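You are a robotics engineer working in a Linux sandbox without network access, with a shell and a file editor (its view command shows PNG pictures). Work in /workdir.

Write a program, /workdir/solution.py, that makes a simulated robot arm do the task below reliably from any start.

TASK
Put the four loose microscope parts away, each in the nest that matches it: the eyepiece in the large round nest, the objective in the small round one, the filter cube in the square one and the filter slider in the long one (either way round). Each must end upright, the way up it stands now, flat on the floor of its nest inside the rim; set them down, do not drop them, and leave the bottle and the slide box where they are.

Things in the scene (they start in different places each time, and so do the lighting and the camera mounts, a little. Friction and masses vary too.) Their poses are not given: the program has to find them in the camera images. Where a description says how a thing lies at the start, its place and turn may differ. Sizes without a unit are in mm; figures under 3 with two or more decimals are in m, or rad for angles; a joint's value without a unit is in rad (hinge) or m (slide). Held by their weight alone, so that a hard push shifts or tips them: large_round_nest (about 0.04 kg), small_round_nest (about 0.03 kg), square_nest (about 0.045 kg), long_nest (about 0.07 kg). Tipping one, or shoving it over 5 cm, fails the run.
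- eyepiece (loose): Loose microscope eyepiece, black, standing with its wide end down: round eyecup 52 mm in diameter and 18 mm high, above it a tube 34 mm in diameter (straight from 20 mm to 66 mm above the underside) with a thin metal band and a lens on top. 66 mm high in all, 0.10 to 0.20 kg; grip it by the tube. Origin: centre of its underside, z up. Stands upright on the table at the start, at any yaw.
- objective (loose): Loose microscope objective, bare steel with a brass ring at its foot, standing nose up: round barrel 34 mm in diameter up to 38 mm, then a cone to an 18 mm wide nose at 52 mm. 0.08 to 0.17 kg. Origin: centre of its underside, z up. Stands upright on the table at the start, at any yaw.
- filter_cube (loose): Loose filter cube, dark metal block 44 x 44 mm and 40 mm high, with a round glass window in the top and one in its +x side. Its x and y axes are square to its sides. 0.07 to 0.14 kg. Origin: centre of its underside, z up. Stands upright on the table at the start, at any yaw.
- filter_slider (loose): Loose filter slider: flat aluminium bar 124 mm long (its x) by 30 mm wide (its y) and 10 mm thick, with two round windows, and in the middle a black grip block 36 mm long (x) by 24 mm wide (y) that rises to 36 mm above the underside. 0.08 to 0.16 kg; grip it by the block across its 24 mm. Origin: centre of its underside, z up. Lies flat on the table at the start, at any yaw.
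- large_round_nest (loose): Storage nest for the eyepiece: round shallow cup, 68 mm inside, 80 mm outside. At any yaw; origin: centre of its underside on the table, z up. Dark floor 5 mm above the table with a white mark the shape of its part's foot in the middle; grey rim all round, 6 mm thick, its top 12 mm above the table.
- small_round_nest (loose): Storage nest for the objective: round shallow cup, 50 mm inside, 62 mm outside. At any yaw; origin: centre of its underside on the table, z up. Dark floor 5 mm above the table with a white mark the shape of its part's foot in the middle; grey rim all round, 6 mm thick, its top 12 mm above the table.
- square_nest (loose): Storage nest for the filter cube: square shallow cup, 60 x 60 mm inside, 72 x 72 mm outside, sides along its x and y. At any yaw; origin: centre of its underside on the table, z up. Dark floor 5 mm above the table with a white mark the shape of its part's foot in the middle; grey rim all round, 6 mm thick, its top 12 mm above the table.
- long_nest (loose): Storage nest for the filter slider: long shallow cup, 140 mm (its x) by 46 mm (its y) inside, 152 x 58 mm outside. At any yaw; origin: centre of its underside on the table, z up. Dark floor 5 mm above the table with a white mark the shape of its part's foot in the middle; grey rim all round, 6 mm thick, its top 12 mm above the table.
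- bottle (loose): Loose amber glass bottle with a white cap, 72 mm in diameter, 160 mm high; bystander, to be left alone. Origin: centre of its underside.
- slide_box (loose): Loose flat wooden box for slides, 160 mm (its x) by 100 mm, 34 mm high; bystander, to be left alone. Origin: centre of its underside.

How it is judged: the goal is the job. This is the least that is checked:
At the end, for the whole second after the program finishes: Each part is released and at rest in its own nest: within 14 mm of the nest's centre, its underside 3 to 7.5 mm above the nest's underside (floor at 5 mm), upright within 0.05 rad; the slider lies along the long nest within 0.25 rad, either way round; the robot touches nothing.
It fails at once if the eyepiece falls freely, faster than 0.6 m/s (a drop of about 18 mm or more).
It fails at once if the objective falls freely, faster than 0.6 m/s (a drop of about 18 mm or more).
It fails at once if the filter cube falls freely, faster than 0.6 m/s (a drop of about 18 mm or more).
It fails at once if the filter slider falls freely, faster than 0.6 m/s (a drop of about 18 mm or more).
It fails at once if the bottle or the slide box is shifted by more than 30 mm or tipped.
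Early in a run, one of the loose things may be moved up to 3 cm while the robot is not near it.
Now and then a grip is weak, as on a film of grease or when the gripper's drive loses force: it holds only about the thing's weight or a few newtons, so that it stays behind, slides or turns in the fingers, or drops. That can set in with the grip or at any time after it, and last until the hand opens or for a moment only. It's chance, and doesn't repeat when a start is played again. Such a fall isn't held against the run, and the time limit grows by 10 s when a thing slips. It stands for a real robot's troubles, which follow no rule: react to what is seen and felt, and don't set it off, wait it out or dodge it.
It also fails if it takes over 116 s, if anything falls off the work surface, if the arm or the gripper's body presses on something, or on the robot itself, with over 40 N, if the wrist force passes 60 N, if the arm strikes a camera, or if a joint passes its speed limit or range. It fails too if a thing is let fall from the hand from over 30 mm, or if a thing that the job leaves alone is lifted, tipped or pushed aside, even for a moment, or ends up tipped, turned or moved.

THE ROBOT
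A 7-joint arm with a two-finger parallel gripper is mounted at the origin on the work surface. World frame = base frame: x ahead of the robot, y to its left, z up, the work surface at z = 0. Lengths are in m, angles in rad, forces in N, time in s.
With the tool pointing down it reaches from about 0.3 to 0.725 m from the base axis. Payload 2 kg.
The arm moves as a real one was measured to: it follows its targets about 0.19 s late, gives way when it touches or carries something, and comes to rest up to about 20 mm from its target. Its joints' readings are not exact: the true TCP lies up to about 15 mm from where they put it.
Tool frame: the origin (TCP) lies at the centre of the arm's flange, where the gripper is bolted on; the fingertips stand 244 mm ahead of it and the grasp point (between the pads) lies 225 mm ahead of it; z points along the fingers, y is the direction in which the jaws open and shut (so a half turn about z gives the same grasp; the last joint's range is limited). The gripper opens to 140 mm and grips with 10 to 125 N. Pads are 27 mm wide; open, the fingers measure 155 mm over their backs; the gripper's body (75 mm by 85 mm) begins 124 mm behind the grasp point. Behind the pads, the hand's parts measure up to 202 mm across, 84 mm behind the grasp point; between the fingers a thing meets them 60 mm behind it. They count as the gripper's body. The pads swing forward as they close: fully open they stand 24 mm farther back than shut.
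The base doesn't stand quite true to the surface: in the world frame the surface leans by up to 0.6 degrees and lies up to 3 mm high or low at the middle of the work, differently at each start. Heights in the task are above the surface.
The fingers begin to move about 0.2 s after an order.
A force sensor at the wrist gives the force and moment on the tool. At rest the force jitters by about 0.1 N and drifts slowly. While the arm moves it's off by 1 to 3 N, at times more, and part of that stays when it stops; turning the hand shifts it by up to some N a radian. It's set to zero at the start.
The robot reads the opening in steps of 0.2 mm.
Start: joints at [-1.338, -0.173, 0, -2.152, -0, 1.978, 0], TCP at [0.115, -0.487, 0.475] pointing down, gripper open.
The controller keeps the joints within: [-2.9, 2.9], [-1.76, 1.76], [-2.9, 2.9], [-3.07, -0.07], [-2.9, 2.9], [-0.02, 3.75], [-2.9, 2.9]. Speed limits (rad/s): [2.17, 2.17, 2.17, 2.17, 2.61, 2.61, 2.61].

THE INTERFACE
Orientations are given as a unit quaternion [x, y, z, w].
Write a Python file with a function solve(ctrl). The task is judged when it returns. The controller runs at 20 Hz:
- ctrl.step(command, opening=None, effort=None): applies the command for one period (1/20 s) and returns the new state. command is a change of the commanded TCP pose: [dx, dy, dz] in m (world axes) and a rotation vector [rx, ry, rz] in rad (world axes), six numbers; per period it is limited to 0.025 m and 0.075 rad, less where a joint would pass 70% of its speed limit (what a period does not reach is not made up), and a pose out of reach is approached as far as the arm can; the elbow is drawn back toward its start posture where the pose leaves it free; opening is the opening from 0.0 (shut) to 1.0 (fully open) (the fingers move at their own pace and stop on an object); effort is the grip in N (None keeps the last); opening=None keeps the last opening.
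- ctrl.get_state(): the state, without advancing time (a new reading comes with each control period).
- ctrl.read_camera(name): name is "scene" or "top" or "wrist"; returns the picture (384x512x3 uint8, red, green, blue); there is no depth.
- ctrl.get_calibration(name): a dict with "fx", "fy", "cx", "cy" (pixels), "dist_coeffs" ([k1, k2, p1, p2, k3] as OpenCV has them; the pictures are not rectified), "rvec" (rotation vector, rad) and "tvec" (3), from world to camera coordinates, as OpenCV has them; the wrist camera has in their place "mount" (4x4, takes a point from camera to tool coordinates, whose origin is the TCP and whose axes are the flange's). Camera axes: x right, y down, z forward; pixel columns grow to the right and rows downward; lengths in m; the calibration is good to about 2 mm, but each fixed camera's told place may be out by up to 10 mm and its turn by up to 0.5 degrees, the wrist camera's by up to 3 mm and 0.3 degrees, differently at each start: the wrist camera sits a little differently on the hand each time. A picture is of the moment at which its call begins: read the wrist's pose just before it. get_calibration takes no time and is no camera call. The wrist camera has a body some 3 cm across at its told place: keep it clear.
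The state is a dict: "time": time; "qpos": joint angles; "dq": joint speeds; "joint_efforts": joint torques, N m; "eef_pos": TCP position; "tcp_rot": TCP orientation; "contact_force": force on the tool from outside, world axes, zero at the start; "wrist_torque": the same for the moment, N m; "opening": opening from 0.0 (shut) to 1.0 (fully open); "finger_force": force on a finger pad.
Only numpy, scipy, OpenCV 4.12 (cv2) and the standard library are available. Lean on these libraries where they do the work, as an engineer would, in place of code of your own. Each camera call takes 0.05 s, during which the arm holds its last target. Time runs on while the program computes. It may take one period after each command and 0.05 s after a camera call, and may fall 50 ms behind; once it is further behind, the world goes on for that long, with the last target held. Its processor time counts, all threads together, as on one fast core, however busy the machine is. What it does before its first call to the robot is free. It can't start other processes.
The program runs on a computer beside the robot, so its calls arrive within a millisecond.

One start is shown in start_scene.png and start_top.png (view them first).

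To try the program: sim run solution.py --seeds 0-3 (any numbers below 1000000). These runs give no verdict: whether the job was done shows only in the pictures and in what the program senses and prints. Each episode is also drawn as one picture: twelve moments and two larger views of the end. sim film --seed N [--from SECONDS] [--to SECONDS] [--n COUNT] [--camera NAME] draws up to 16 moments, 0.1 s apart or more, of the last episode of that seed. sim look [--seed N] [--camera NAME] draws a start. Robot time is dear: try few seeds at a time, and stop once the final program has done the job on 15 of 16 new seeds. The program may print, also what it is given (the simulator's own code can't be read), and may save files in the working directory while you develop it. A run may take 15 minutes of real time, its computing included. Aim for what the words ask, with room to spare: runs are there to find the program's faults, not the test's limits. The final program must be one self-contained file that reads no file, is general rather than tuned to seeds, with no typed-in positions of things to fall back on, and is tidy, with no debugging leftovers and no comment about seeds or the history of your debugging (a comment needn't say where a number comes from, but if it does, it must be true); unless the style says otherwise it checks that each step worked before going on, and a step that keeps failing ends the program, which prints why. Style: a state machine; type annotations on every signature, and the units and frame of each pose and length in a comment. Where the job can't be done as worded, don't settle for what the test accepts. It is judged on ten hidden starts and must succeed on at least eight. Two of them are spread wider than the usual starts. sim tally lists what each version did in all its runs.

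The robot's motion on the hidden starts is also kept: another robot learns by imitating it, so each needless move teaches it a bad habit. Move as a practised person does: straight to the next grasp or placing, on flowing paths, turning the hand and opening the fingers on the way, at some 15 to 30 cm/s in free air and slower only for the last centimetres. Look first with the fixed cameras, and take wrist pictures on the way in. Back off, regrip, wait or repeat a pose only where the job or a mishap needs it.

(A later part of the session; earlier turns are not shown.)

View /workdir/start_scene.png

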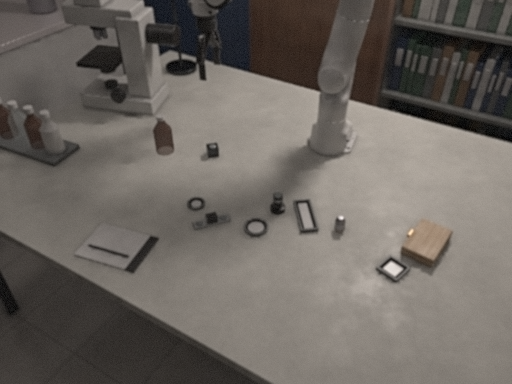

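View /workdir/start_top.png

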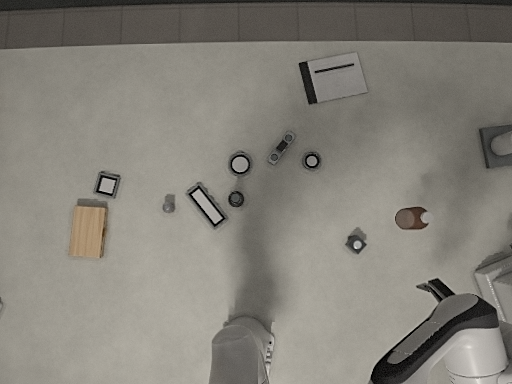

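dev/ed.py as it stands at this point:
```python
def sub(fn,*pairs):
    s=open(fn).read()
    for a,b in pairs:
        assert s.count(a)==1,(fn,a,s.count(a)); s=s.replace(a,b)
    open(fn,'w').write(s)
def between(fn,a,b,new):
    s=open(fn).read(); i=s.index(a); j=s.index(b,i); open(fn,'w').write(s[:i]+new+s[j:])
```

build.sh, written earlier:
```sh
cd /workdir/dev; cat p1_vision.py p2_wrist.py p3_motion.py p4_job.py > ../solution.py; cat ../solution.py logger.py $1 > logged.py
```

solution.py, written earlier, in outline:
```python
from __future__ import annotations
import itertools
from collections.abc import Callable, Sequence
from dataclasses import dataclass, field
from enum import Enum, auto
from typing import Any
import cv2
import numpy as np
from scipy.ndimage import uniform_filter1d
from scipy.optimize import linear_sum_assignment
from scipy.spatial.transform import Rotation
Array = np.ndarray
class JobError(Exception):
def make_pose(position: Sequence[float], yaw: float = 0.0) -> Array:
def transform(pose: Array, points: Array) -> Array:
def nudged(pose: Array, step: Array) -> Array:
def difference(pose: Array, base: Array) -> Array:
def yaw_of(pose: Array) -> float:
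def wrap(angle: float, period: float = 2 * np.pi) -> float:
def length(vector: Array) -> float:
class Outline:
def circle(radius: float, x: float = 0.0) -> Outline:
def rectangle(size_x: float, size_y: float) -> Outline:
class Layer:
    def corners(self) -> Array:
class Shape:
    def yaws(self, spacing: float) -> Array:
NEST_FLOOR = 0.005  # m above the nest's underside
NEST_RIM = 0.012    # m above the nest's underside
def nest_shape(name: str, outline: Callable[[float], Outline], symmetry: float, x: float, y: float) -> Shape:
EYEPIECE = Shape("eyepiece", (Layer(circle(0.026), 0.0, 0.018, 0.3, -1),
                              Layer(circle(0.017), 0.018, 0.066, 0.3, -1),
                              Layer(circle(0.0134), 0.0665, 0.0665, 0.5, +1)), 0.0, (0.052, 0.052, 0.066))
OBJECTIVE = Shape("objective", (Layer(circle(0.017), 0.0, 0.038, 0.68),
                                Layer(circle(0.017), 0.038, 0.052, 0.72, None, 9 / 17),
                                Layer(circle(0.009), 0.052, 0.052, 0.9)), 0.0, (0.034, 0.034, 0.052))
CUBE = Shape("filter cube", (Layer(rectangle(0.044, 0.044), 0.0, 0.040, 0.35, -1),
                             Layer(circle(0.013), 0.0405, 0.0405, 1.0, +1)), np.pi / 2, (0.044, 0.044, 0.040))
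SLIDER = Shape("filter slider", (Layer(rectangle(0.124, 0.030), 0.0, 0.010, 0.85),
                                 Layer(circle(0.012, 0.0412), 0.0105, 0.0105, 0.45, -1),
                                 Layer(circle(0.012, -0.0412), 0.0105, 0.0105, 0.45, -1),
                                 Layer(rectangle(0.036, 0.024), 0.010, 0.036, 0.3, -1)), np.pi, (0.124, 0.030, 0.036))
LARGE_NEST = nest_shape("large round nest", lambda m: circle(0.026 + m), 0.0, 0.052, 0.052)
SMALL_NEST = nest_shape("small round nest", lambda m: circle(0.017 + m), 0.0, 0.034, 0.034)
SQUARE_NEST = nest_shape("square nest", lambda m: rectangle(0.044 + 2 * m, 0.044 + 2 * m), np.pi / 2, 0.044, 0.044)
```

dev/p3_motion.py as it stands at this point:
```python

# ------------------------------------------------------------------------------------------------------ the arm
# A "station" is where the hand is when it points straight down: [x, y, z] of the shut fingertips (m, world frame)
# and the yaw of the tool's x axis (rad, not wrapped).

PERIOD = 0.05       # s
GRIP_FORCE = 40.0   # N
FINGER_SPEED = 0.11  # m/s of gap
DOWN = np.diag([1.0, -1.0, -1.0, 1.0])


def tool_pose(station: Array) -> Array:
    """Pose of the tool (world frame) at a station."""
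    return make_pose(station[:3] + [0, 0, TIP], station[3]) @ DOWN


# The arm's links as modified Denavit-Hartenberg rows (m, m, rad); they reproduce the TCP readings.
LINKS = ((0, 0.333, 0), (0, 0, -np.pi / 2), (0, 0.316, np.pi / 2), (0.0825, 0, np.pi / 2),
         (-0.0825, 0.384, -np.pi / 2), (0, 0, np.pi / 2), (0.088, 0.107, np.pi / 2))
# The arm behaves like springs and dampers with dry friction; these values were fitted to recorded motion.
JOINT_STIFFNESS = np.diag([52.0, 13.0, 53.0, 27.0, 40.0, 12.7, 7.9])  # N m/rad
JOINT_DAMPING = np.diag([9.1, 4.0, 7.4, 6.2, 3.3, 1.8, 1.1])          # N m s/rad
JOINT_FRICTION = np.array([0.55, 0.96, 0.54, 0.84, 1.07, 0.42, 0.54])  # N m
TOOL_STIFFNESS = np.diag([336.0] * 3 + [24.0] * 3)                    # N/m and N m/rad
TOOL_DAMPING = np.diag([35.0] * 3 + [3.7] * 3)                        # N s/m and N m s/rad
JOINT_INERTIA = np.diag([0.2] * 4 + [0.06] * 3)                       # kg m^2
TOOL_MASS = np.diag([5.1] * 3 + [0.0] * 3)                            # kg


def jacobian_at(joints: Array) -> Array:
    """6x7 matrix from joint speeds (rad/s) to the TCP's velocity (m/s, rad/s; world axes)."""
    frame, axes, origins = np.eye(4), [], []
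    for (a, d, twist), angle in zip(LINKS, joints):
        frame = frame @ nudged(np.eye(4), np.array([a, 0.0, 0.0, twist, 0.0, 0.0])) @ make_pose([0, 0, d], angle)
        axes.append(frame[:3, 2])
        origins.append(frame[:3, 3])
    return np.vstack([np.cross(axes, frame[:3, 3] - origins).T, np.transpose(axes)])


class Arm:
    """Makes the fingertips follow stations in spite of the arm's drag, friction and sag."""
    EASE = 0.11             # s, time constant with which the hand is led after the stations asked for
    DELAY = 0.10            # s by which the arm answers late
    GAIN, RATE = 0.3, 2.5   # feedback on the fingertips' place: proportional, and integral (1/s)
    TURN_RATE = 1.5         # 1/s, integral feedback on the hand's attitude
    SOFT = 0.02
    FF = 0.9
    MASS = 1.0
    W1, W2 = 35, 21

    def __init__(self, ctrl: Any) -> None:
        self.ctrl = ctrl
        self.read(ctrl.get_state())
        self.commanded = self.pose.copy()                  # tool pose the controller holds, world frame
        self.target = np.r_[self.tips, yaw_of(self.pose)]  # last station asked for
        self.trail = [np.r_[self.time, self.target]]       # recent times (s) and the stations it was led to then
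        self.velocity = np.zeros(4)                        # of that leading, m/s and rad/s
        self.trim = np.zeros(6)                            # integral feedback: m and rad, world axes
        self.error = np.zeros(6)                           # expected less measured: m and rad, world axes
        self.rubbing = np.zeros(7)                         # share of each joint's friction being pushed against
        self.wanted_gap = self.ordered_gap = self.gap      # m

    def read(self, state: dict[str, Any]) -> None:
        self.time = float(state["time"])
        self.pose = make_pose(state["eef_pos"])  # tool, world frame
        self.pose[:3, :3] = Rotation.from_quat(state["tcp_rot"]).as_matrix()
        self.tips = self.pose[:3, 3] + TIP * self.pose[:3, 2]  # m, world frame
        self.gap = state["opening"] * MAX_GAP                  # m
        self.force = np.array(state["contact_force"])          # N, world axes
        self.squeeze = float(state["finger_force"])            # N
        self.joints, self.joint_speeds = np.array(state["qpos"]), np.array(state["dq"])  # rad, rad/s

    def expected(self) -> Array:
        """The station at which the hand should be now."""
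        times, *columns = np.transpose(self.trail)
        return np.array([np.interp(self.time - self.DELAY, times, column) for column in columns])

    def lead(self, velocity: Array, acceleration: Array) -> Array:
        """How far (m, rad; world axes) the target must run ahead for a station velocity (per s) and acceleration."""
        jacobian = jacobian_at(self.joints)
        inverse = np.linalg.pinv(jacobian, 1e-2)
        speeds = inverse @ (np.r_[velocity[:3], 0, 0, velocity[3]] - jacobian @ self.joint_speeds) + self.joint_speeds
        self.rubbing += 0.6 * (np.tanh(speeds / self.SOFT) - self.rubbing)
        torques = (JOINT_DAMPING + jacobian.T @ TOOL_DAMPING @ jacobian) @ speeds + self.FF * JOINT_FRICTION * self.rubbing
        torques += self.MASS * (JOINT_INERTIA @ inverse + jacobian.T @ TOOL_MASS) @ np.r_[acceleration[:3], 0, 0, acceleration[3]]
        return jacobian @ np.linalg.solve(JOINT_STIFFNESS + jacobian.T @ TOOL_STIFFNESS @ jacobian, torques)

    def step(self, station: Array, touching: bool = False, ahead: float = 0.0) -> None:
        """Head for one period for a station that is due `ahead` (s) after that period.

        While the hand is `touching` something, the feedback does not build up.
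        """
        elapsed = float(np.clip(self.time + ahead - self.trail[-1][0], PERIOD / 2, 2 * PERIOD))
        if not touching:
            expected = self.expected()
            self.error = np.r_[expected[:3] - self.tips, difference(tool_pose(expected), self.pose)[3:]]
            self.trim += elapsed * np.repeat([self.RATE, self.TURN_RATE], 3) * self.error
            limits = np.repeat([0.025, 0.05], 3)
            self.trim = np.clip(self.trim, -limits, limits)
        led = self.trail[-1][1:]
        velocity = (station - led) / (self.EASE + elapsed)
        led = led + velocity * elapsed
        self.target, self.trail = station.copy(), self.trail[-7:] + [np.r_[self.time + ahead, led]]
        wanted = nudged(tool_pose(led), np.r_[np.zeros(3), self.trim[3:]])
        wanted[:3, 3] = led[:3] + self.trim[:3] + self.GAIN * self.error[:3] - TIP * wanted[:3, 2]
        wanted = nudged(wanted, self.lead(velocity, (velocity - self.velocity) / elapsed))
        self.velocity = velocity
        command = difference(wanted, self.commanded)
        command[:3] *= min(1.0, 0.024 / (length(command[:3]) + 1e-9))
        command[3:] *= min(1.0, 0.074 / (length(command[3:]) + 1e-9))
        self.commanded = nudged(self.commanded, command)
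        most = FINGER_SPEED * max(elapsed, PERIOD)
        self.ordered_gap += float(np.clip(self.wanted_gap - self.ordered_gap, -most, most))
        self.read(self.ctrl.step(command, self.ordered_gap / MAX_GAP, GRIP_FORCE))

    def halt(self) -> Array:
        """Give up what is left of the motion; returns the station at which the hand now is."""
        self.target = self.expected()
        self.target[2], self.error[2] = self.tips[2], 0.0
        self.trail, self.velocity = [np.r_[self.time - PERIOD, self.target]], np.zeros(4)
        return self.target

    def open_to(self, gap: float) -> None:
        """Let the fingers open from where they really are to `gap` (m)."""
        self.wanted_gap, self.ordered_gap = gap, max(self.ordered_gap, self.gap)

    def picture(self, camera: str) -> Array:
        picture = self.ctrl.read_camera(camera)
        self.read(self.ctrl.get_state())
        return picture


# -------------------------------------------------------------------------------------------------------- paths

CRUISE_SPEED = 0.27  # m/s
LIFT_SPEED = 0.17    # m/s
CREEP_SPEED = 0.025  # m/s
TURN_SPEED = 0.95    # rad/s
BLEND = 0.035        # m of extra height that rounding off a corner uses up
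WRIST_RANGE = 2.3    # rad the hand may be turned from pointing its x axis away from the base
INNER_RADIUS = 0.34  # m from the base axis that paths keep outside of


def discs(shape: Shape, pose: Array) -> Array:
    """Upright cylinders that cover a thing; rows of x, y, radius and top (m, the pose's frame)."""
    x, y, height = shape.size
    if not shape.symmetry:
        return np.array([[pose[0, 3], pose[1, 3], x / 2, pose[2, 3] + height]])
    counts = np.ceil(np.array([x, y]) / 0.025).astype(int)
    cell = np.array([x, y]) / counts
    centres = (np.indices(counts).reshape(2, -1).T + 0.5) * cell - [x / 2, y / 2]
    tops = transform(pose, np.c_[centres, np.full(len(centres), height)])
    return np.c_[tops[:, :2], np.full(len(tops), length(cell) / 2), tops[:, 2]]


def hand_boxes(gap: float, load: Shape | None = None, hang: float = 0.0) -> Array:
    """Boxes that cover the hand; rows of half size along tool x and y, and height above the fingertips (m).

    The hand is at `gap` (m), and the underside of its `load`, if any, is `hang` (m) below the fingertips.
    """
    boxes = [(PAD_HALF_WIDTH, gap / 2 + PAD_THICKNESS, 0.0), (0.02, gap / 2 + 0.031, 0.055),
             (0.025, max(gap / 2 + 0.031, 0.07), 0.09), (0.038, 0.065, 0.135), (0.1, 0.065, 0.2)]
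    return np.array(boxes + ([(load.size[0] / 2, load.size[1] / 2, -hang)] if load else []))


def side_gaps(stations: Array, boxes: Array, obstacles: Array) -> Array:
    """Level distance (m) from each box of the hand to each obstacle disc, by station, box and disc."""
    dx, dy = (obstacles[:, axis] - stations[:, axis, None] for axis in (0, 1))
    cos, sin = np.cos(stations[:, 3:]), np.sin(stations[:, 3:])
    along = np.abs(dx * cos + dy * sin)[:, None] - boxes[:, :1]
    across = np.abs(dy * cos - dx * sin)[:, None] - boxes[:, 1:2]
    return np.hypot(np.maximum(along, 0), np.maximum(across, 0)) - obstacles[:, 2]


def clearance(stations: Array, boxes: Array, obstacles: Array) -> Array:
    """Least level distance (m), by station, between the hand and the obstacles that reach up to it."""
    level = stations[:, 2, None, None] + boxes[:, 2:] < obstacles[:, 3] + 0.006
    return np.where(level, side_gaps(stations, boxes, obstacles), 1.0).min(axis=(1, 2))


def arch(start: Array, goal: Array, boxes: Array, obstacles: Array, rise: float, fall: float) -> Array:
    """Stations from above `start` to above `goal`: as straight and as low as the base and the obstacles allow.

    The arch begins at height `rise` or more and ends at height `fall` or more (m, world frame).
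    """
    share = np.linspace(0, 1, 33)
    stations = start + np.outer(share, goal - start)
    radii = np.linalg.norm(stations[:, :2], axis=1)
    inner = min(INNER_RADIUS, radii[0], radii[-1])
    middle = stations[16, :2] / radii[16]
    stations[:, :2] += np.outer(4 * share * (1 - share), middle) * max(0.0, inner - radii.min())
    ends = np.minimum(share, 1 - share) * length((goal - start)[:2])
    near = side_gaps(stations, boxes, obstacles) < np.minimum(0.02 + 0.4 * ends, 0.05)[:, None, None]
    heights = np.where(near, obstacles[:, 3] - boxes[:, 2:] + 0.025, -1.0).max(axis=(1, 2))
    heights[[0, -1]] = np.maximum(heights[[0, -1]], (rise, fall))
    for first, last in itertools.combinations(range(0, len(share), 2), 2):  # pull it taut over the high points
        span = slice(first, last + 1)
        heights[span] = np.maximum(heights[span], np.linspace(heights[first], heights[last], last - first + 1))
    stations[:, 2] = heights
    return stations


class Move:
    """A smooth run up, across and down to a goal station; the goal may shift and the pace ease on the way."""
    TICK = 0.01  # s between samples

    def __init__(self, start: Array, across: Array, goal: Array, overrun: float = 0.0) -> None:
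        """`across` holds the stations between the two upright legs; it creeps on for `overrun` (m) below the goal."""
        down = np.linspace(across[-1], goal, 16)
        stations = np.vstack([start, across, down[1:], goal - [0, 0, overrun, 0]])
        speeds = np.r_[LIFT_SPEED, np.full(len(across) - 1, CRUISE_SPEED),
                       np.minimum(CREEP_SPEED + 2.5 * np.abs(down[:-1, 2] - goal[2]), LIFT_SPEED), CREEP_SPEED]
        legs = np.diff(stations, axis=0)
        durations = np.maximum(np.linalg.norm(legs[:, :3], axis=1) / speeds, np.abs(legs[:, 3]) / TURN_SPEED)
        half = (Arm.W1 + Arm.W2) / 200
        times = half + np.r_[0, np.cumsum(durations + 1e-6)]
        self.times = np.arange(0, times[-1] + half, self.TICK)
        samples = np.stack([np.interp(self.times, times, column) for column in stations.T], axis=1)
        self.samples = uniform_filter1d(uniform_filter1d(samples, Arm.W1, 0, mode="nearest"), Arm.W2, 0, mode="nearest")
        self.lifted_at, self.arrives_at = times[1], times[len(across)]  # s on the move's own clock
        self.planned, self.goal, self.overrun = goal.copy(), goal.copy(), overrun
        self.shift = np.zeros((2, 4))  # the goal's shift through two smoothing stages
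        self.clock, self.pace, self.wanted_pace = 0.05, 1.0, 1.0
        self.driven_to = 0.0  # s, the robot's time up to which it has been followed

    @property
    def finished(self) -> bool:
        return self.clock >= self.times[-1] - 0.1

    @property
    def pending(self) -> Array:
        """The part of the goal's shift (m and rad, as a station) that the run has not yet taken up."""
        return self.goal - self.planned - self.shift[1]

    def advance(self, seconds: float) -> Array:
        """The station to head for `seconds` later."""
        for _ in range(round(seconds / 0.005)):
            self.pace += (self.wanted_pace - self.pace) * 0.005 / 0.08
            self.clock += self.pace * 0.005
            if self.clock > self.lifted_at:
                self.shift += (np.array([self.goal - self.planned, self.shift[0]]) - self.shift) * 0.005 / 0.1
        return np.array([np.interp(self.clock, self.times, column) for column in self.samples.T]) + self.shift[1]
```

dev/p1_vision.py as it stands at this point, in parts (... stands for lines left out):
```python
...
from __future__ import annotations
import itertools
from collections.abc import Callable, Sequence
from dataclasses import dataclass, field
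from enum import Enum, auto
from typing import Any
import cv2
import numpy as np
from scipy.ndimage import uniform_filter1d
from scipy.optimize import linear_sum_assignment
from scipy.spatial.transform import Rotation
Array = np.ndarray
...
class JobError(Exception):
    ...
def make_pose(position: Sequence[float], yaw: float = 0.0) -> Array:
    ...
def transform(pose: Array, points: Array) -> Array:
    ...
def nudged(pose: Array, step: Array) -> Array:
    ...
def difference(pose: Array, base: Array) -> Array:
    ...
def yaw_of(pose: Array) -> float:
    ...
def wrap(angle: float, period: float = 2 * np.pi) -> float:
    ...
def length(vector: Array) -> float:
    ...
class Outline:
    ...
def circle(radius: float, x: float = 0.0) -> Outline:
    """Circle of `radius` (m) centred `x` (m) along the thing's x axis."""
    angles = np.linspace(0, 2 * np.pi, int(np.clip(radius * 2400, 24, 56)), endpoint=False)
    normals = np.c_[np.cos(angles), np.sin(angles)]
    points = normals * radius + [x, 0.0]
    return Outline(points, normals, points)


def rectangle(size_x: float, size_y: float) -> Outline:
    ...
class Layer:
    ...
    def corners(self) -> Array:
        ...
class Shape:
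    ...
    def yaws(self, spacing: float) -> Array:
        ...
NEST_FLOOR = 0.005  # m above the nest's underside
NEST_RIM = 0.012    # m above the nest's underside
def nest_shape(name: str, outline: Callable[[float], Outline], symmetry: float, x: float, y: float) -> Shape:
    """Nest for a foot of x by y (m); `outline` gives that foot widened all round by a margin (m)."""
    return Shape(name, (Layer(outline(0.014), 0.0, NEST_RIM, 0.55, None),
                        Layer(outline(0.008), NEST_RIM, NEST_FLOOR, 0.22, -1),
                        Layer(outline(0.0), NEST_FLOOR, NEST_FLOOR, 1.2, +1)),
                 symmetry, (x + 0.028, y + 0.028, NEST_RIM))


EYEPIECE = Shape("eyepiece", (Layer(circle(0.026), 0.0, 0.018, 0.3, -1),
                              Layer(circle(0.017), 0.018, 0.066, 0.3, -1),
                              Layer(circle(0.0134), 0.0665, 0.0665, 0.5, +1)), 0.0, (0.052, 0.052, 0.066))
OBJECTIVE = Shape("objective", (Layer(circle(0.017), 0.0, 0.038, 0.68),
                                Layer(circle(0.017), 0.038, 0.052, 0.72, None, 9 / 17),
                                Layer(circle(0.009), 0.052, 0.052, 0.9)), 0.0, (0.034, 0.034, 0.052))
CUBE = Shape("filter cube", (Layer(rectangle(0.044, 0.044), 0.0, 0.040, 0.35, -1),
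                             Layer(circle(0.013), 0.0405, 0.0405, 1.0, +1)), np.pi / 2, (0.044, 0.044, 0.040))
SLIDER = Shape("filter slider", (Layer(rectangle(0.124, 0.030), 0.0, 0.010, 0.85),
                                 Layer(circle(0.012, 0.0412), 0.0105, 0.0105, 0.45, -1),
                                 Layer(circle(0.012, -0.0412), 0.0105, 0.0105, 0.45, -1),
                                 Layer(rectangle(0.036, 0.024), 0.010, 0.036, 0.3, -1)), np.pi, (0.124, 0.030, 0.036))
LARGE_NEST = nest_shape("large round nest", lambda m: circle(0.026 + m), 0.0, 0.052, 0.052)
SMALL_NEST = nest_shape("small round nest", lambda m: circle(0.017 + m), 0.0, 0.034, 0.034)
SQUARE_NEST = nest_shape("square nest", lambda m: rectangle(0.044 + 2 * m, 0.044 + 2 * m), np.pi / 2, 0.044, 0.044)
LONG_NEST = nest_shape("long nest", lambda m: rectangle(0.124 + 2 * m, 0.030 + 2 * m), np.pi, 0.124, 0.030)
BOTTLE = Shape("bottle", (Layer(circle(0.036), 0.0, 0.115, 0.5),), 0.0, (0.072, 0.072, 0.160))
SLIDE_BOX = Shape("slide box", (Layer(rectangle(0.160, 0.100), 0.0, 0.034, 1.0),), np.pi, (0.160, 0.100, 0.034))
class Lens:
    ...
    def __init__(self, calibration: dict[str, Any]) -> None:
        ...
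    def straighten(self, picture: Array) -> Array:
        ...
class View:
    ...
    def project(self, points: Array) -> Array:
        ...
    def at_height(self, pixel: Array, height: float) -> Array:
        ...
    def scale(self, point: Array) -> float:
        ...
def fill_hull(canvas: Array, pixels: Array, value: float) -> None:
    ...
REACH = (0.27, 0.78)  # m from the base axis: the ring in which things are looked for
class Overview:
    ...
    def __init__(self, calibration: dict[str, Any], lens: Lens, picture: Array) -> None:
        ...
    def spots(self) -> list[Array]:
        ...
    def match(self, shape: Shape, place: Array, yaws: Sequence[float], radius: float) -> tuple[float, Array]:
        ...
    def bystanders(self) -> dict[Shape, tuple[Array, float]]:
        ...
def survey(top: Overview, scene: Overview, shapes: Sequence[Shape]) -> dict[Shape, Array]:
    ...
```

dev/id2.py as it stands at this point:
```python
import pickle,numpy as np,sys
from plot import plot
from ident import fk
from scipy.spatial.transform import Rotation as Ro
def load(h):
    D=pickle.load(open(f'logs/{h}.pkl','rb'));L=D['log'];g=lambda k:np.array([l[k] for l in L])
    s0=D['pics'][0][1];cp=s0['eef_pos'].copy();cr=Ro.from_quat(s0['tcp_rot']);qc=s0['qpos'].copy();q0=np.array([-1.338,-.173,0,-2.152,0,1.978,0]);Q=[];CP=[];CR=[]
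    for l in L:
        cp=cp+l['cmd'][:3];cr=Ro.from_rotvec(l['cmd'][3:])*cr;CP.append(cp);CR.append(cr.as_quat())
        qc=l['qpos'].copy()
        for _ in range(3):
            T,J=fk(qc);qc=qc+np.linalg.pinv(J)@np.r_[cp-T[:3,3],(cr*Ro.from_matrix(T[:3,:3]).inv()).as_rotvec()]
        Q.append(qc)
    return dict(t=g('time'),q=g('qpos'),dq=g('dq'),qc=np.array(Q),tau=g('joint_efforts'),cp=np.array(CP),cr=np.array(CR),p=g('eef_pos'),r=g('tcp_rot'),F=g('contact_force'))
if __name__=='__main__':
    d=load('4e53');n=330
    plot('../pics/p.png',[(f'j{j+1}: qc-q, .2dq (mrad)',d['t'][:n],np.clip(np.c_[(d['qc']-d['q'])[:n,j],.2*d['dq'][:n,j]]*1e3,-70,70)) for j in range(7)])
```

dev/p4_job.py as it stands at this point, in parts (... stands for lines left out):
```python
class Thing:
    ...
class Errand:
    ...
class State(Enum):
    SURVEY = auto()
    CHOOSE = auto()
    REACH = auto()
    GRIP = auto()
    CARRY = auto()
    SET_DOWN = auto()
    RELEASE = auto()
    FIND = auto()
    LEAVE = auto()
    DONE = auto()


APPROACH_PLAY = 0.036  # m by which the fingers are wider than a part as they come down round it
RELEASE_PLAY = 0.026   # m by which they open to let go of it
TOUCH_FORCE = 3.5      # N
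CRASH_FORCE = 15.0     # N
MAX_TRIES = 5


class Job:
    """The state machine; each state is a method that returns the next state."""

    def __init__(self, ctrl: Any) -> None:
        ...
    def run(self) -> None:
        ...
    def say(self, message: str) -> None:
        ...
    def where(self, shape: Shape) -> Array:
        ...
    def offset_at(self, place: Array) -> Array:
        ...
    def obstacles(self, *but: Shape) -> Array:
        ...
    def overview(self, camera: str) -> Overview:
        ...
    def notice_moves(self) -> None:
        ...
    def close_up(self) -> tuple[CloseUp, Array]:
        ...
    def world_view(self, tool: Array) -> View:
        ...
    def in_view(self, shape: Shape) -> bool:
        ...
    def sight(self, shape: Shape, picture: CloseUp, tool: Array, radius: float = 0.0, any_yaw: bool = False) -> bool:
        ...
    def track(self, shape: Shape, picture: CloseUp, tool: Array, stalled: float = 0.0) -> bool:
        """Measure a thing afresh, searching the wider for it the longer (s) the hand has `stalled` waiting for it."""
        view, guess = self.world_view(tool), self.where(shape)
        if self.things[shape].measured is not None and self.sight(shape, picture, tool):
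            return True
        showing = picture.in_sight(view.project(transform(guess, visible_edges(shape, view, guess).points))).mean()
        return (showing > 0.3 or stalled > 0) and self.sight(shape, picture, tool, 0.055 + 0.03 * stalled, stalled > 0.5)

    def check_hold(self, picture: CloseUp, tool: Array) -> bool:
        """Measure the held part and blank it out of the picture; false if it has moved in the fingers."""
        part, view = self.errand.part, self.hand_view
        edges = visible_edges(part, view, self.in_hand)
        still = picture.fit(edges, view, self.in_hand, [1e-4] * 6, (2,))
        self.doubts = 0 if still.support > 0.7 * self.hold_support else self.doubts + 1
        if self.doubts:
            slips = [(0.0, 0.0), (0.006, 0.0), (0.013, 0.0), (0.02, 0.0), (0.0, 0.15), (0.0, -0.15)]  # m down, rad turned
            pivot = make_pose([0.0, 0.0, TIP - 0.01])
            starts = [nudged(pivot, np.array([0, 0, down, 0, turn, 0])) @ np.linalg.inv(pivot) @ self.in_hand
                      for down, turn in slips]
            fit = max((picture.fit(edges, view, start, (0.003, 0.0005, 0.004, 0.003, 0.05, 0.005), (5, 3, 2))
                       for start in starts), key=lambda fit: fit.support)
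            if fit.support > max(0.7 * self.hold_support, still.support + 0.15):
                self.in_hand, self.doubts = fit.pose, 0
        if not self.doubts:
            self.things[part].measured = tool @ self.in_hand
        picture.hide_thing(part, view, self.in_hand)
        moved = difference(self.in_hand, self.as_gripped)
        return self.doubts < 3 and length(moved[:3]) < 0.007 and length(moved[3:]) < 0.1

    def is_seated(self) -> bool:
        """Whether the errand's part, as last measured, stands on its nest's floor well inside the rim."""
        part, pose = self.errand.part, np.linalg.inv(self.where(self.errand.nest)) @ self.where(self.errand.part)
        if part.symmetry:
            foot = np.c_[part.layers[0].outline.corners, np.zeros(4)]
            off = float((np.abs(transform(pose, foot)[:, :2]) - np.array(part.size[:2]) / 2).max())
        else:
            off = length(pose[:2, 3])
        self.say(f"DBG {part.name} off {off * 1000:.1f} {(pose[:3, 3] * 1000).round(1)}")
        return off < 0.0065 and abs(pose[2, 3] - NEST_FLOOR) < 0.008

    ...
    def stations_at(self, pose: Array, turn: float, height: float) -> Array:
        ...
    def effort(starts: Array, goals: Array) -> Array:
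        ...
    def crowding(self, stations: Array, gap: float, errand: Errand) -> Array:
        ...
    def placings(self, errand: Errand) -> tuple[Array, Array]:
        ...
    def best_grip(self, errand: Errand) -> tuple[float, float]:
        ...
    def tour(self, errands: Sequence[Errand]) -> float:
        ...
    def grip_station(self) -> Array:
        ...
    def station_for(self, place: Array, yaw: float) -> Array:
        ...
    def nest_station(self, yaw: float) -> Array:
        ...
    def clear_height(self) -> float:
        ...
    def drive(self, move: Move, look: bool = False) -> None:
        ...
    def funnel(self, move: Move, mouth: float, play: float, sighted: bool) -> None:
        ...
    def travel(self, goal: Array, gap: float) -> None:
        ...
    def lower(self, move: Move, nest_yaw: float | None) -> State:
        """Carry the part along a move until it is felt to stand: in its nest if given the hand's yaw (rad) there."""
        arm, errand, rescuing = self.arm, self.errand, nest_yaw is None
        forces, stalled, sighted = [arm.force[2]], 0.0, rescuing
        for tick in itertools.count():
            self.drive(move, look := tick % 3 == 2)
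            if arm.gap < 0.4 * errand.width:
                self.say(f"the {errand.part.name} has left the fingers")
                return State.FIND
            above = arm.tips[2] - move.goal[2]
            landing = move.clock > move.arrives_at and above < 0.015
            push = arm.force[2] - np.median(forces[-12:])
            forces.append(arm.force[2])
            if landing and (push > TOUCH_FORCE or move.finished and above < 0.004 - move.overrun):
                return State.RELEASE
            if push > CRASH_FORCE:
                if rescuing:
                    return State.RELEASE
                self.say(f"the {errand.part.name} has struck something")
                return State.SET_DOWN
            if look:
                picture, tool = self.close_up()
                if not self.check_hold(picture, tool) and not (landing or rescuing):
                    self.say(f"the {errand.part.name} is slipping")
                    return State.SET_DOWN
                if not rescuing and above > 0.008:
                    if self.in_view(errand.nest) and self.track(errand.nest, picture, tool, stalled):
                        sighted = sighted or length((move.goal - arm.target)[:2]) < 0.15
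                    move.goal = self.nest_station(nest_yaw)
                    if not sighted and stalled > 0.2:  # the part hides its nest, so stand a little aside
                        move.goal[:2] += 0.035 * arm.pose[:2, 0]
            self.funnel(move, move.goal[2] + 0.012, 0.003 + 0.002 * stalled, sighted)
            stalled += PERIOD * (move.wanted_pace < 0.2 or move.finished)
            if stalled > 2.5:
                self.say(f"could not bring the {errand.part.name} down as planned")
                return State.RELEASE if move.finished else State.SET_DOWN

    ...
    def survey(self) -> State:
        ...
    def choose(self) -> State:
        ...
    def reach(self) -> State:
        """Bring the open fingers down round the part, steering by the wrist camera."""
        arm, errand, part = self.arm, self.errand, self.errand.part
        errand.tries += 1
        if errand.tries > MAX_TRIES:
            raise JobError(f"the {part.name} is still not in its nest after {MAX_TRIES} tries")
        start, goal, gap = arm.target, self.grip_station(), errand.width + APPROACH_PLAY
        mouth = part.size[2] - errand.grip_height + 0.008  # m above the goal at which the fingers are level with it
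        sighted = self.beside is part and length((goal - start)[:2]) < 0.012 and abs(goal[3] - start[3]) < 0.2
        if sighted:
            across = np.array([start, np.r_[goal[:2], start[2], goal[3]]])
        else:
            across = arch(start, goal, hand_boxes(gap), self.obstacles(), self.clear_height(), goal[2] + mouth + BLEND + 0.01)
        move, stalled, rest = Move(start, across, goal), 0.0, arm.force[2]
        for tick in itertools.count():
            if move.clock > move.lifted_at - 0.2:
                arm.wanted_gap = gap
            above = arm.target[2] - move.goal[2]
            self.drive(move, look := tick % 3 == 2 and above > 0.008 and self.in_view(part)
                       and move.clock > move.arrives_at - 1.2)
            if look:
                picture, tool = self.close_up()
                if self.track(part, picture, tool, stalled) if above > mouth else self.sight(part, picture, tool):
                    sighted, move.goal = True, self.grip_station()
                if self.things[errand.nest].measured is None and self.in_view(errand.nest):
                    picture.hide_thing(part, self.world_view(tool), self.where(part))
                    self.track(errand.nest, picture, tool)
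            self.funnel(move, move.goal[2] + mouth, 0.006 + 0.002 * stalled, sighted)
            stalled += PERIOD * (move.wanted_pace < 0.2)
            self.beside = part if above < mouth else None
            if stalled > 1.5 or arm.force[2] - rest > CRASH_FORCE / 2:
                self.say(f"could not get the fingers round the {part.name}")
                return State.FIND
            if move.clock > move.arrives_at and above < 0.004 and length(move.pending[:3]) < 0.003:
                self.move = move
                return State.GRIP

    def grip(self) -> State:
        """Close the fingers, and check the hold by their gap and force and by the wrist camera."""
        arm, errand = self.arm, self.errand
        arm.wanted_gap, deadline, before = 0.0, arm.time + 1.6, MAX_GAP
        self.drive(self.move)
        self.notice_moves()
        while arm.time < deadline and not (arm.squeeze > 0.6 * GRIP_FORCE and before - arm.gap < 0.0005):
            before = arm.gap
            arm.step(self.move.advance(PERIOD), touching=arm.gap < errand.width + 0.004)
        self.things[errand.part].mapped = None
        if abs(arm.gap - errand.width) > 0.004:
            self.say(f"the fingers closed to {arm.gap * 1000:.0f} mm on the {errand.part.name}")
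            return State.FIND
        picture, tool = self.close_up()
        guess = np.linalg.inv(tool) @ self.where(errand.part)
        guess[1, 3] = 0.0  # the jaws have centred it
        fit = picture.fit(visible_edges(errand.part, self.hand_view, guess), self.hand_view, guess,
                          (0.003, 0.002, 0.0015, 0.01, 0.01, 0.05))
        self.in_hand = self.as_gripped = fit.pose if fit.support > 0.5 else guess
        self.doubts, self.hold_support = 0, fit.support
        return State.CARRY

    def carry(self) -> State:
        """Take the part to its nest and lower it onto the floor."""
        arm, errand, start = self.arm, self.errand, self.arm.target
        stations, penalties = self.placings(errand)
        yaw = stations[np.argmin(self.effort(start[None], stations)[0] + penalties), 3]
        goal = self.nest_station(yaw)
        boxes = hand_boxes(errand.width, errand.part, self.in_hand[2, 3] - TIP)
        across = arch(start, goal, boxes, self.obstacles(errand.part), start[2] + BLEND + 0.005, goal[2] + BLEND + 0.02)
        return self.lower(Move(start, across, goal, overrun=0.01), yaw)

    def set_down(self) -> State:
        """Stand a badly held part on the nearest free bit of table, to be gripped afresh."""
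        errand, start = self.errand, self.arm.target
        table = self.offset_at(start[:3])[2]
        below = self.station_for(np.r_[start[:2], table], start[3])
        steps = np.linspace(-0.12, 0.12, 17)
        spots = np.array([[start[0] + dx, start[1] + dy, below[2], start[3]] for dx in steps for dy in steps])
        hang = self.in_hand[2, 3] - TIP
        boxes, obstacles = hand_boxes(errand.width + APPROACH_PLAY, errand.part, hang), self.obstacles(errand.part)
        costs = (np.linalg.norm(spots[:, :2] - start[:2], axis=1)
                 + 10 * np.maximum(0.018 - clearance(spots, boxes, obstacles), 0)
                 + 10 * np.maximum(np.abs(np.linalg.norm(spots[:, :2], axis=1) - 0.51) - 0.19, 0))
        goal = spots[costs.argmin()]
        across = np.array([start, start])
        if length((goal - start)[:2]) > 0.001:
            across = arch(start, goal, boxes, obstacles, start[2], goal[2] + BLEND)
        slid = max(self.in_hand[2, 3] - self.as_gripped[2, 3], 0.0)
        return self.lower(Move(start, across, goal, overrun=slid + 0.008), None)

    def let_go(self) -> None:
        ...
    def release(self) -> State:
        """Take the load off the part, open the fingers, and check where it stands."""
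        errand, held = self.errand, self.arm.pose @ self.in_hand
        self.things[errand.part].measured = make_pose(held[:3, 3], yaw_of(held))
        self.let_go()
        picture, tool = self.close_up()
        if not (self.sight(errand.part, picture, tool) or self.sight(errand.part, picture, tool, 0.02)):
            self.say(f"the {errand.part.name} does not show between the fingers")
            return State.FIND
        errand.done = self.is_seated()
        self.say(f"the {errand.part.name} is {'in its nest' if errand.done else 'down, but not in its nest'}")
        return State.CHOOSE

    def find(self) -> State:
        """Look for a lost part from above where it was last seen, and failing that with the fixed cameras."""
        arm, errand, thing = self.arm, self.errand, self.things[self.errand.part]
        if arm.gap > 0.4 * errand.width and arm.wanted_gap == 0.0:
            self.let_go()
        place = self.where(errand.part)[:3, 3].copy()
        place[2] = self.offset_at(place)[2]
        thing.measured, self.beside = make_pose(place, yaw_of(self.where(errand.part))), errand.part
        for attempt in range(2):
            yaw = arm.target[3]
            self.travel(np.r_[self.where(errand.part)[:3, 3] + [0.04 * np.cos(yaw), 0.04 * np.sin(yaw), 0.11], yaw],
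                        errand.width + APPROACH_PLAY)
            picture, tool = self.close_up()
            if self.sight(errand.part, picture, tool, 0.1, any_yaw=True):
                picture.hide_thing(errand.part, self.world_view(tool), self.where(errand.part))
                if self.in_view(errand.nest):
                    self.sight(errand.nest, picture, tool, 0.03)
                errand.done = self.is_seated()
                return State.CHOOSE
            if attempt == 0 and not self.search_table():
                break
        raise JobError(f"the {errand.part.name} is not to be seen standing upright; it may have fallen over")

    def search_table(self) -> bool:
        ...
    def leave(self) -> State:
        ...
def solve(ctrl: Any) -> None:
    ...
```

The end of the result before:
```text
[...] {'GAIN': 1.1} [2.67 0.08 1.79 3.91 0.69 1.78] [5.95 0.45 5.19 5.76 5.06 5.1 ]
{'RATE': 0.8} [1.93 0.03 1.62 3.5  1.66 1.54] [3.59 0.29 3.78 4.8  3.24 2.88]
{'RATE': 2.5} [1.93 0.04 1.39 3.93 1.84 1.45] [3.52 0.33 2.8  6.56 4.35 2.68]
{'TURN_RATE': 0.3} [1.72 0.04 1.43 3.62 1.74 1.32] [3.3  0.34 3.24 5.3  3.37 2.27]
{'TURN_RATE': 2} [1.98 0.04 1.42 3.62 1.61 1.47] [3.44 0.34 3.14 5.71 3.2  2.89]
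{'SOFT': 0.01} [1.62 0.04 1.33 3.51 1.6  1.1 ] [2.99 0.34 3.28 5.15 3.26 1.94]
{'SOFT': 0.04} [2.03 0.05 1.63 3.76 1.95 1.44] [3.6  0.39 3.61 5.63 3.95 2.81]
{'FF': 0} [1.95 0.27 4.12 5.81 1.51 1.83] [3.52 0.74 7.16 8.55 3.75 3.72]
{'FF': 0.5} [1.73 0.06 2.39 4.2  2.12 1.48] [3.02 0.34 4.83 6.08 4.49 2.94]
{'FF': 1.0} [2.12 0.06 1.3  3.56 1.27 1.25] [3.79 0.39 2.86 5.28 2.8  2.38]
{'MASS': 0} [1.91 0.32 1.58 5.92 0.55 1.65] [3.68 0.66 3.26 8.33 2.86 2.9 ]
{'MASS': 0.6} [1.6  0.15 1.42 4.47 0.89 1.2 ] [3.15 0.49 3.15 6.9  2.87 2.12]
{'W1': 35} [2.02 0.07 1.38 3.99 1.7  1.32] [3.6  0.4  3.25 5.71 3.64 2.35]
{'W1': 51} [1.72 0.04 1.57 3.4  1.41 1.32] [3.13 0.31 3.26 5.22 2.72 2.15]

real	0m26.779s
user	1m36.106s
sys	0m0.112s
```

```bash
cd /workdir/dev; python3 - <<'E'
from ed import *
between('p3_motion.py',"    GAIN, RATE =","    def __init__(self, ctrl",'''    GAIN, RATE = 0.6, 1.5   # feedback on the fingertips' place: proportional, and integral (1/s)
    TURN_RATE = 1.0         # 1/s, integral feedback on the hand's attitude

''')
between('p3_motion.py',"    def lead(","    def step(",'''    def lead(self, velocity: Array, acceleration: Array) -> Array:
        """How far (m, rad; world axes) the command must run ahead for a station's velocity and acceleration."""
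        velocity, acceleration = (np.insert(rate, 3, (0.0, 0.0)) for rate in (velocity, acceleration))
        jacobian = jacobian_at(self.joints)
        inverse = np.linalg.pinv(jacobian, 1e-2)
        speeds = self.joint_speeds + inverse @ (velocity - jacobian @ self.joint_speeds)  # keeps the elbow's drift
        self.rubbing += 0.6 * (np.tanh(speeds / 0.015) - self.rubbing)
        torques = ((JOINT_DAMPING + jacobian.T @ TOOL_DAMPING @ jacobian) @ speeds
                   + 0.9 * (JOINT_INERTIA @ inverse + jacobian.T @ TOOL_MASS) @ acceleration
                   + 0.85 * JOINT_FRICTION * self.rubbing)
        return jacobian @ np.linalg.solve(JOINT_STIFFNESS + jacobian.T @ TOOL_STIFFNESS @ jacobian, torques)

''')
sub('p3_motion.py',("Arm.W1, 0","41, 0"),("Arm.W2, 0","25, 0"),("half = (Arm.W1 + Arm.W2) / 200\n","half = 0.33  # s, half the span of the two running means that round off the corners\n"))
sub('p1_vision.py',("0.018, 0.3, -1),\n                              Layer(circle(0.017), 0.018","0.018, 0.3),\n                              Layer(circle(0.017), 0.018"),
("0.040, 0.35, -1)","0.040, 0.35)"),
("Layer(circle(0.009), 0.052, 0.052, 0.9))","Layer(circle(0.009), 0.052, 0.052, 0.8, None),\n                                Layer(circle(0.0064), 0.0525, 0.0525, 0.9))"),
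("radius * 2400, 24, 56","radius * 3000, 36, 64"))
E
sh build.sh; cat > t7.py <<'E'
import sys,pickle,numpy as np,cv2,dataclasses as dc
sys.path.insert(0,'..');import solution as S
from scipy.spatial.transform import Rotation as Ro
np.set_printoptions(precision=1,suppress=True,linewidth=200)
def get(D,i):
    L=S.Lens(D['cal']['wrist']);st=D['pics'][i][1];T=np.eye(4);T[:3,:3]=Ro.from_quat(st['tcp_rot']).as_matrix();T[:3,3]=st['eef_pos']
    cu=S.CloseUp(L,cv2.imdecode(D['pics'][i][2],1));hv=S.View(L,D['mount']);cu.hide_hand(hv,st['opening']*.14);return cu,hv,S.View(L,T@D['mount'])
C=[]
for h,t0,t1 in (('097e',18.5,25.2),('4e53',9,15.2)):
    D=pickle.load(open(f'logs/{h}.pkl','rb'));tg=[e[0] for e in D['ev'] if e[1]=='grip' and t0<e[0]][0];tr=[e[0] for e in D['ev'] if e[1]=='release' and t0<e[0]][0];done=set()
    for f in D['fits'][::-1]:
        t=D['pics'][f['pic']][1]['time']
        if t0<t<t1 and (f['hand'] or t<tg or t>tr) and f['pic'] not in done and f['support']>.5 and (not f['hand'] or f['pic']%4==0): done.add(f['pic']);C.append((t,f,get(D,f['pic'])))
Ly,ci=S.Layer,S.circle
for name,layers in dict(old=(Ly(ci(.017),0,.038,1),Ly(ci(.009),.052,.052,1)),lens=(Ly(ci(.017),0,.038,1),Ly(ci(.0064),.0525,.0525,1)),lens6=(Ly(ci(.017),0,.038,1),Ly(ci(.006),.0525,.0525,1)),lens68=(Ly(ci(.017),0,.038,1),Ly(ci(.0068),.0525,.0525,1)),both=(Ly(ci(.017),0,.038,1),Ly(ci(.009),.052,.052,1),Ly(ci(.0064),.0525,.0525,1))).items():
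    sh=dc.replace(S.OBJECTIVE,layers=layers);o=[]
    for t,f,(cu,hv,wv) in C:
        v=hv if f['hand'] else wv;g=cu.fit(S.visible_edges(sh,v,f['pose']),v,f['pose'],(.01,.01,.007,.01,.01,.01));o.append(f"{'h' if f['hand'] else ''}{g.pose[2,3]*1e3:.0f}({g.support*100:.0f})")
    print(name,' '.join(o))
D=pickle.load(open('logs/1910.pkl','rb'));cu,hv,wv=get(D,36);f=[f for f in D['fits'] if f['pic']==36][0]
p=cu.search(S.CUBE,wv,f['pose'],.1,S.CUBE.yaws(.12));g=cu.fit(S.visible_edges(S.CUBE,wv,p),wv,p,(.02,.02,.01,.01,.01,.1));print(g.pose[:3,3]*1e3,g.support,S.yaw_of(g.pose))
cu.hide_thing(S.CUBE,wv,g.pose);p=S.nudged(g.pose,np.array([0,0,-.005,0,0,0]));g=cu.fit(S.visible_edges(S.SQUARE_NEST,wv,p),wv,p,(.02,.02,.01,.01,.01,.1));print(g.pose[:3,3]*1e3,g.support,g.seen)
E
python3 t7.py
```

```text
old 7(73) h261(85) h260(86) h260(89) h260(78) h260(71) 3(81) 1(85) 2(80) 7(79) 9(72) 5(65) h252(79) h251(81) h257(67) h254(78) -0(92) 0(94) 1(80) -2(76) 0(84) -5(83)
lens 6(75) h262(93) h261(91) h262(88) h261(80) h261(77) 2(88) 2(81) 2(75) 5(83) 15(62) 3(66) h253(99) h252(100) h257(85) h257(83) -1(93) -0(93) 1(85) -0(71) 3(68) 3(66)
lens6 8(80) h260(95) h260(96) h260(89) h259(85) h259(84) 3(88) 2(90) 2(77) 6(81) 14(51) 6(74) h251(98) h250(100) h254(96) h253(90) 1(92) 1(94) 1(86) -1(61) 2(66) 4(54)
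lens68 6(69) h262(80) h261(77) h263(72) h262(59) h262(68) 3(71) 3(72) 3(76) 5(74) 14(64) -0(49) h253(72) h252(71) h259(75) h260(68) -0(78) -0(75) 1(76) -0(75) 3(74) 3(62)
both 7(76) h261(83) h260(84) h261(88) h260(79) h260(72) 1(87) 0(87) 3(80) 7(76) 9(66) 3(70) h253(88) h252(87) h257(79) h256(79) -1(94) -1(94) 1(84) -1(71) 0(67) -1(59)
[655.3 -96.    6.8] 0.8383838383838383 0.141379663623854
[658.4 -95.5   1.9] 1.0 0.26153846153846155
```

```bash
cd /workdir/dev; python3 - <<'E'
from ed import *
sub('p1_vision.py',("0.052, 0.052, 0.8, None)","0.052, 0.052, 0.8)"),("circle(0.0064)","circle(0.0062)"))
between('p4_job.py',"        view, guess = self.world_view(tool), self.where(shape)\n        if self.things","    def check_hold",'''        view, guess, known = self.world_view(tool), self.where(shape), self.things[shape].measured is not None
        if known and self.sight(shape, picture, tool):
            return True
        showing = picture.in_sight(view.project(transform(guess, visible_edges(shape, view, guess).points))).mean()
        if showing < (0.5 if known else 0.3) and not stalled:
            return False
        return self.sight(shape, picture, tool, 0.055 + 0.03 * stalled, any_yaw=stalled > 0.5)

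''')
between('p4_job.py',"        arm.wanted_gap, deadline, before","        picture, tool = self.close_up()\n        guess =",'''        arm.wanted_gap, deadline, gaps = 0.0, arm.time + 1.5, [MAX_GAP, MAX_GAP]
        self.drive(self.move)
        self.notice_moves()
        while arm.time < deadline:
            gaps.append(arm.gap)
            arm.step(self.move.advance(PERIOD), touching=arm.gap < errand.width + 0.004)
            before = gaps[-1] if arm.squeeze > 0.6 * GRIP_FORCE else gaps[-3]
            if arm.gap < errand.width + 0.004 and before - arm.gap < 0.001:
                break
        self.things[errand.part].mapped = None
        if not -0.005 < arm.gap - errand.width < 0.004:
            self.say(f"the fingers closed to {arm.gap * 1000:.0f} mm on the {errand.part.name}")
            return State.FIND
        if arm.squeeze < WEAK_SQUEEZE:
            self.say(f"the fingers press the {errand.part.name} with only {arm.squeeze:.0f} N")
            self.let_go()
            return State.REACH
''')
sub('p4_job.py',("MAX_TRIES = 5","WEAK_SQUEEZE = 10.0    # N on a pad, below which a grip is not trusted\nMAX_TRIES = 5"),
("        return off < 0.0065 and abs(pose[2, 3] - NEST_FLOOR) < 0.008","        return off < 0.0065"),
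("overrun=0.01)","overrun=0.016)"),("overrun=slid + 0.008","overrun=slid + 0.012"),
("            if push > CRASH_FORCE:\n","""            feeble = feeble + 1 if arm.squeeze < WEAK_SQUEEZE else 0
            if feeble > 1 and not (landing or rescuing):
                self.say(f"the grip on the {errand.part.name} has weakened")
                return State.SET_DOWN
            if push > CRASH_FORCE:
"""),("forces, stalled, sighted = [arm.force[2]], 0.0, rescuing","forces, feeble, stalled, sighted = [arm.force[2]], 0, 0.0, rescuing"),
("""        errand.done = self.is_seated()
        self.say(f"the {errand.part.name} is {'in""","""        picture.hide_thing(errand.part, self.world_view(tool), self.where(errand.part))
        ok = self.sight(errand.nest, picture, tool)
        errand.done = self.is_seated()
        self.say(f"DBG nest {ok} {self.dbg}")
        self.say(f"the {errand.part.name} is {'in"""),
("            if landing and (push","            self.dbg = f'above {above*1000:.1f} push {push:.1f} stalled {stalled:.2f}'\n            if landing and (push"))
E
sh build.sh; python3 - <<'E'
import pickle
D=pickle.load(open('logs/097e.pkl','rb'))
for l in D['log']:
    if 3.7<l['time']<5: print(round(l['time'],2),round(l['opening']*140,1),round(l['finger_force'],1),l['contact_force'].round(1),round(l['eef_pos'][2],4))
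E
cd ..; sim run dev/logged.py --seeds 1,4,5,6
```

```text
3.73 42.9 0.0 [-0.4 -0.5  0.2] 0.2694
3.77 37.4 0.0 [ 0.1 -0.2  0.4] 0.2693
3.83 32.4 22.6 [ 0.4 -0.7  0.5] 0.2695
3.88 31.9 39.3 [-1.  -0.2  4.6] 0.2696
3.98 31.9 39.5 [-0.8 -0.5  4. ] 0.2697
4.03 32.1 28.7 [-0.1 -0.8  1.3] 0.2696
4.08 32.8 12.5 [ 0.2 -0.8  1.3] 0.2695
4.17 32.8 10.6 [-0.3 -0.7  0.7] 0.2695
4.22 32.8 10.5 [ 0.  -0.3 -0. ] 0.2696
4.28 32.8 10.0 [ 0.1 -0.1 -1.2] 0.2702
4.38 32.8 8.9 [-0.7  0.2 -1.6] 0.2753
4.42 32.8 8.0 [-1.2  0.6 -2. ] 0.2803
4.47 32.8 6.9 [-1.7  1.5 -1.7] 0.287
4.58 30.6 44.6 [-0.1  0.8 -1.8] 0.3048
4.62 30.6 44.7 [ 0.4 -1.3 -0.2] 0.3143
4.67 30.6 44.7 [ 1.  -1.2  1. ] 0.3223
4.78 30.6 44.7 [ 1.6 -1.2 -0.1] 0.3302
4.83 30.6 44.7 [ 1.  -0.9 -0.1] 0.3301
4.88 30.6 44.7 [ 1.  -1.3 -0.2] 0.328
4.97 30.6 44.8 [-0.1 -0.5 -2.5] 0.3199
seed 1: ran (32.97 s, 0.47 s of it while the program computed)
  peaks (forces smoothed over 0.04 s; joint_speed as a share of its limit): {'wrist_N': 9.98, 'joint_speed': 0.49}
  printed:
      7.5 s  DBG filter cube off 2.8 [2.7 0.5 3. ]
      7.5 s  DBG nest True above -1.6 push 4.9 stalled 0.00
      7.5 s  the filter cube is in its nest
     14.0 s  DBG eyepiece off 3.9 [3.9 0.5 0.2]
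     14.0 s  DBG nest True above -4.5 push 22.8 stalled 0.10
     14.0 s  the eyepiece is in its nest
     17.3 s  the grip on the objective has weakened
     19.1 s  DBG objective off 595.1 [-26.7 594.5  -8.4]
     19.1 s  DBG nest False above -9.6 push -0.4 stalled 0.00
     19.1 s  the objective is down, but not in its nest
     24.4 s  DBG objective off 5.0 [ 0.1  5.  -4.3]
     24.4 s  DBG nest True above -10.8 push 4.7 stalled 0.00
     24.4 s  the objective is in its nest
     30.8 s  DBG filter slider off 2.0 [ 1.9 -1.9  2.7]
     30.8 s  DBG nest False above -2.8 push 7.7 stalled 0.00
     30.8 s  the filter slider is in its nest
     31.6 s  all four parts are in their nests
    log 1910
seed 4: ran (28.82 s, 0.53 s of it while the program computed)
  peaks (forces smoothed over 0.04 s; joint_speed as a share of its limit): {'wrist_N': 9.22, 'joint_speed': 0.48}
  printed:
      8.6 s  DBG filter slider off 1.3 [ 1.  -0.9  6.6]
      8.6 s  DBG nest False above 1.4 push 6.8 stalled 0.00
      8.6 s  the filter slider is in its nest
     14.4 s  DBG eyepiece off 0.9 [-0.9  0.  -5. ]
     14.4 s  DBG nest True above -10.3 push 12.8 stalled 0.00
     14.4 s  the eyepiece is in its nest
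     20.5 s  DBG filter cube off 1.1 [ 0.8 -1.  -0.6]
     20.5 s  DBG nest True above -5.7 push 6.3 stalled 0.05
     20.5 s  the filter cube is in its nest
     26.6 s  DBG objective off 1.0 [ 0.2  0.9 -6. ]
     26.6 s  DBG nest True above -11.4 push 11.7 stalled 0.00
     26.6 s  the objective is in its nest
     27.5 s  all four parts are in their nests
    log 6711
seed 5: ran (27.68 s, 0.53 s of it while the program computed)
  peaks (forces smoothed over 0.04 s; joint_speed as a share of its limit): {'wrist_N': 8.54, 'joint_speed': 0.5}
  printed:
      2.9 s  the small round nest has been moved
      7.2 s  DBG filter slider off 1.9 [ 1.8 -0.3  4.9]
      7.2 s  DBG nest False above 1.0 push 12.2 stalled 0.05
      7.2 s  the filter slider is in its nest
     13.5 s  DBG eyepiece off 1.7 [ 1.6 -0.3 -2.9]
     13.5 s  DBG nest True above -6.4 push 8.3 stalled 0.00
     13.5 s  the eyepiece is in its nest
     19.4 s  DBG objective off 0.7 [ 0.6 -0.3  4.5]
     19.4 s  DBG nest True above -2.2 push 10.1 stalled 0.00
     19.4 s  the objective is in its nest
     25.5 s  DBG filter cube off 2.7 [ 2.6 -0.1  2.1]
     25.5 s  DBG nest True above -2.5 push 4.6 stalled 0.00
     25.5 s  the filter cube is in its nest
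     26.3 s  all four parts are in their nests
    log 0a6f
seed 6: ran (28.3 s, 0.4 s of it while the program computed)
  peaks (forces smoothed over 0.04 s; joint_speed as a share of its limit): {'wrist_N': 9.44, 'joint_speed': 0.4}
  printed:
      7.5 s  DBG objective off 1.4 [ 1.3 -0.7  0.6]
      7.5 s  DBG nest True above -5.4 push 5.3 stalled 0.00
      7.5 s  the objective is in its nest
     12.9 s  DBG eyepiece off 2.4 [ 0.7 -2.3 -3.2]
     12.9 s  DBG nest True above -8.9 push 3.7 stalled 0.00
     12.9 s  the eyepiece is in its nest
     19.6 s  DBG filter slider off 1.8 [-1.7 -1.6  0.2]
     19.6 s  DBG nest False above -4.2 push 5.6 stalled 0.00
     19.6 s  the filter slider is in its nest
     26.1 s  DBG filter cube off 0.7 [ 0.5 -0.4  3.3]
     26.1 s  DBG nest True above -3.3 push 12.9 stalled 0.00
     26.1 s  the filter cube is in its nest
     27.0 s  all four parts are in their nests
    log 4bf7
seed 1 drawn, picture: /workdir/pics/film_19_1.png
seed 4 drawn, picture: /workdir/pics/film_19_4.png
seed 5 drawn, picture: /workdir/pics/film_19_5.png
seed 6 drawn, picture: /workdir/pics/film_19_6.png
4 run
```

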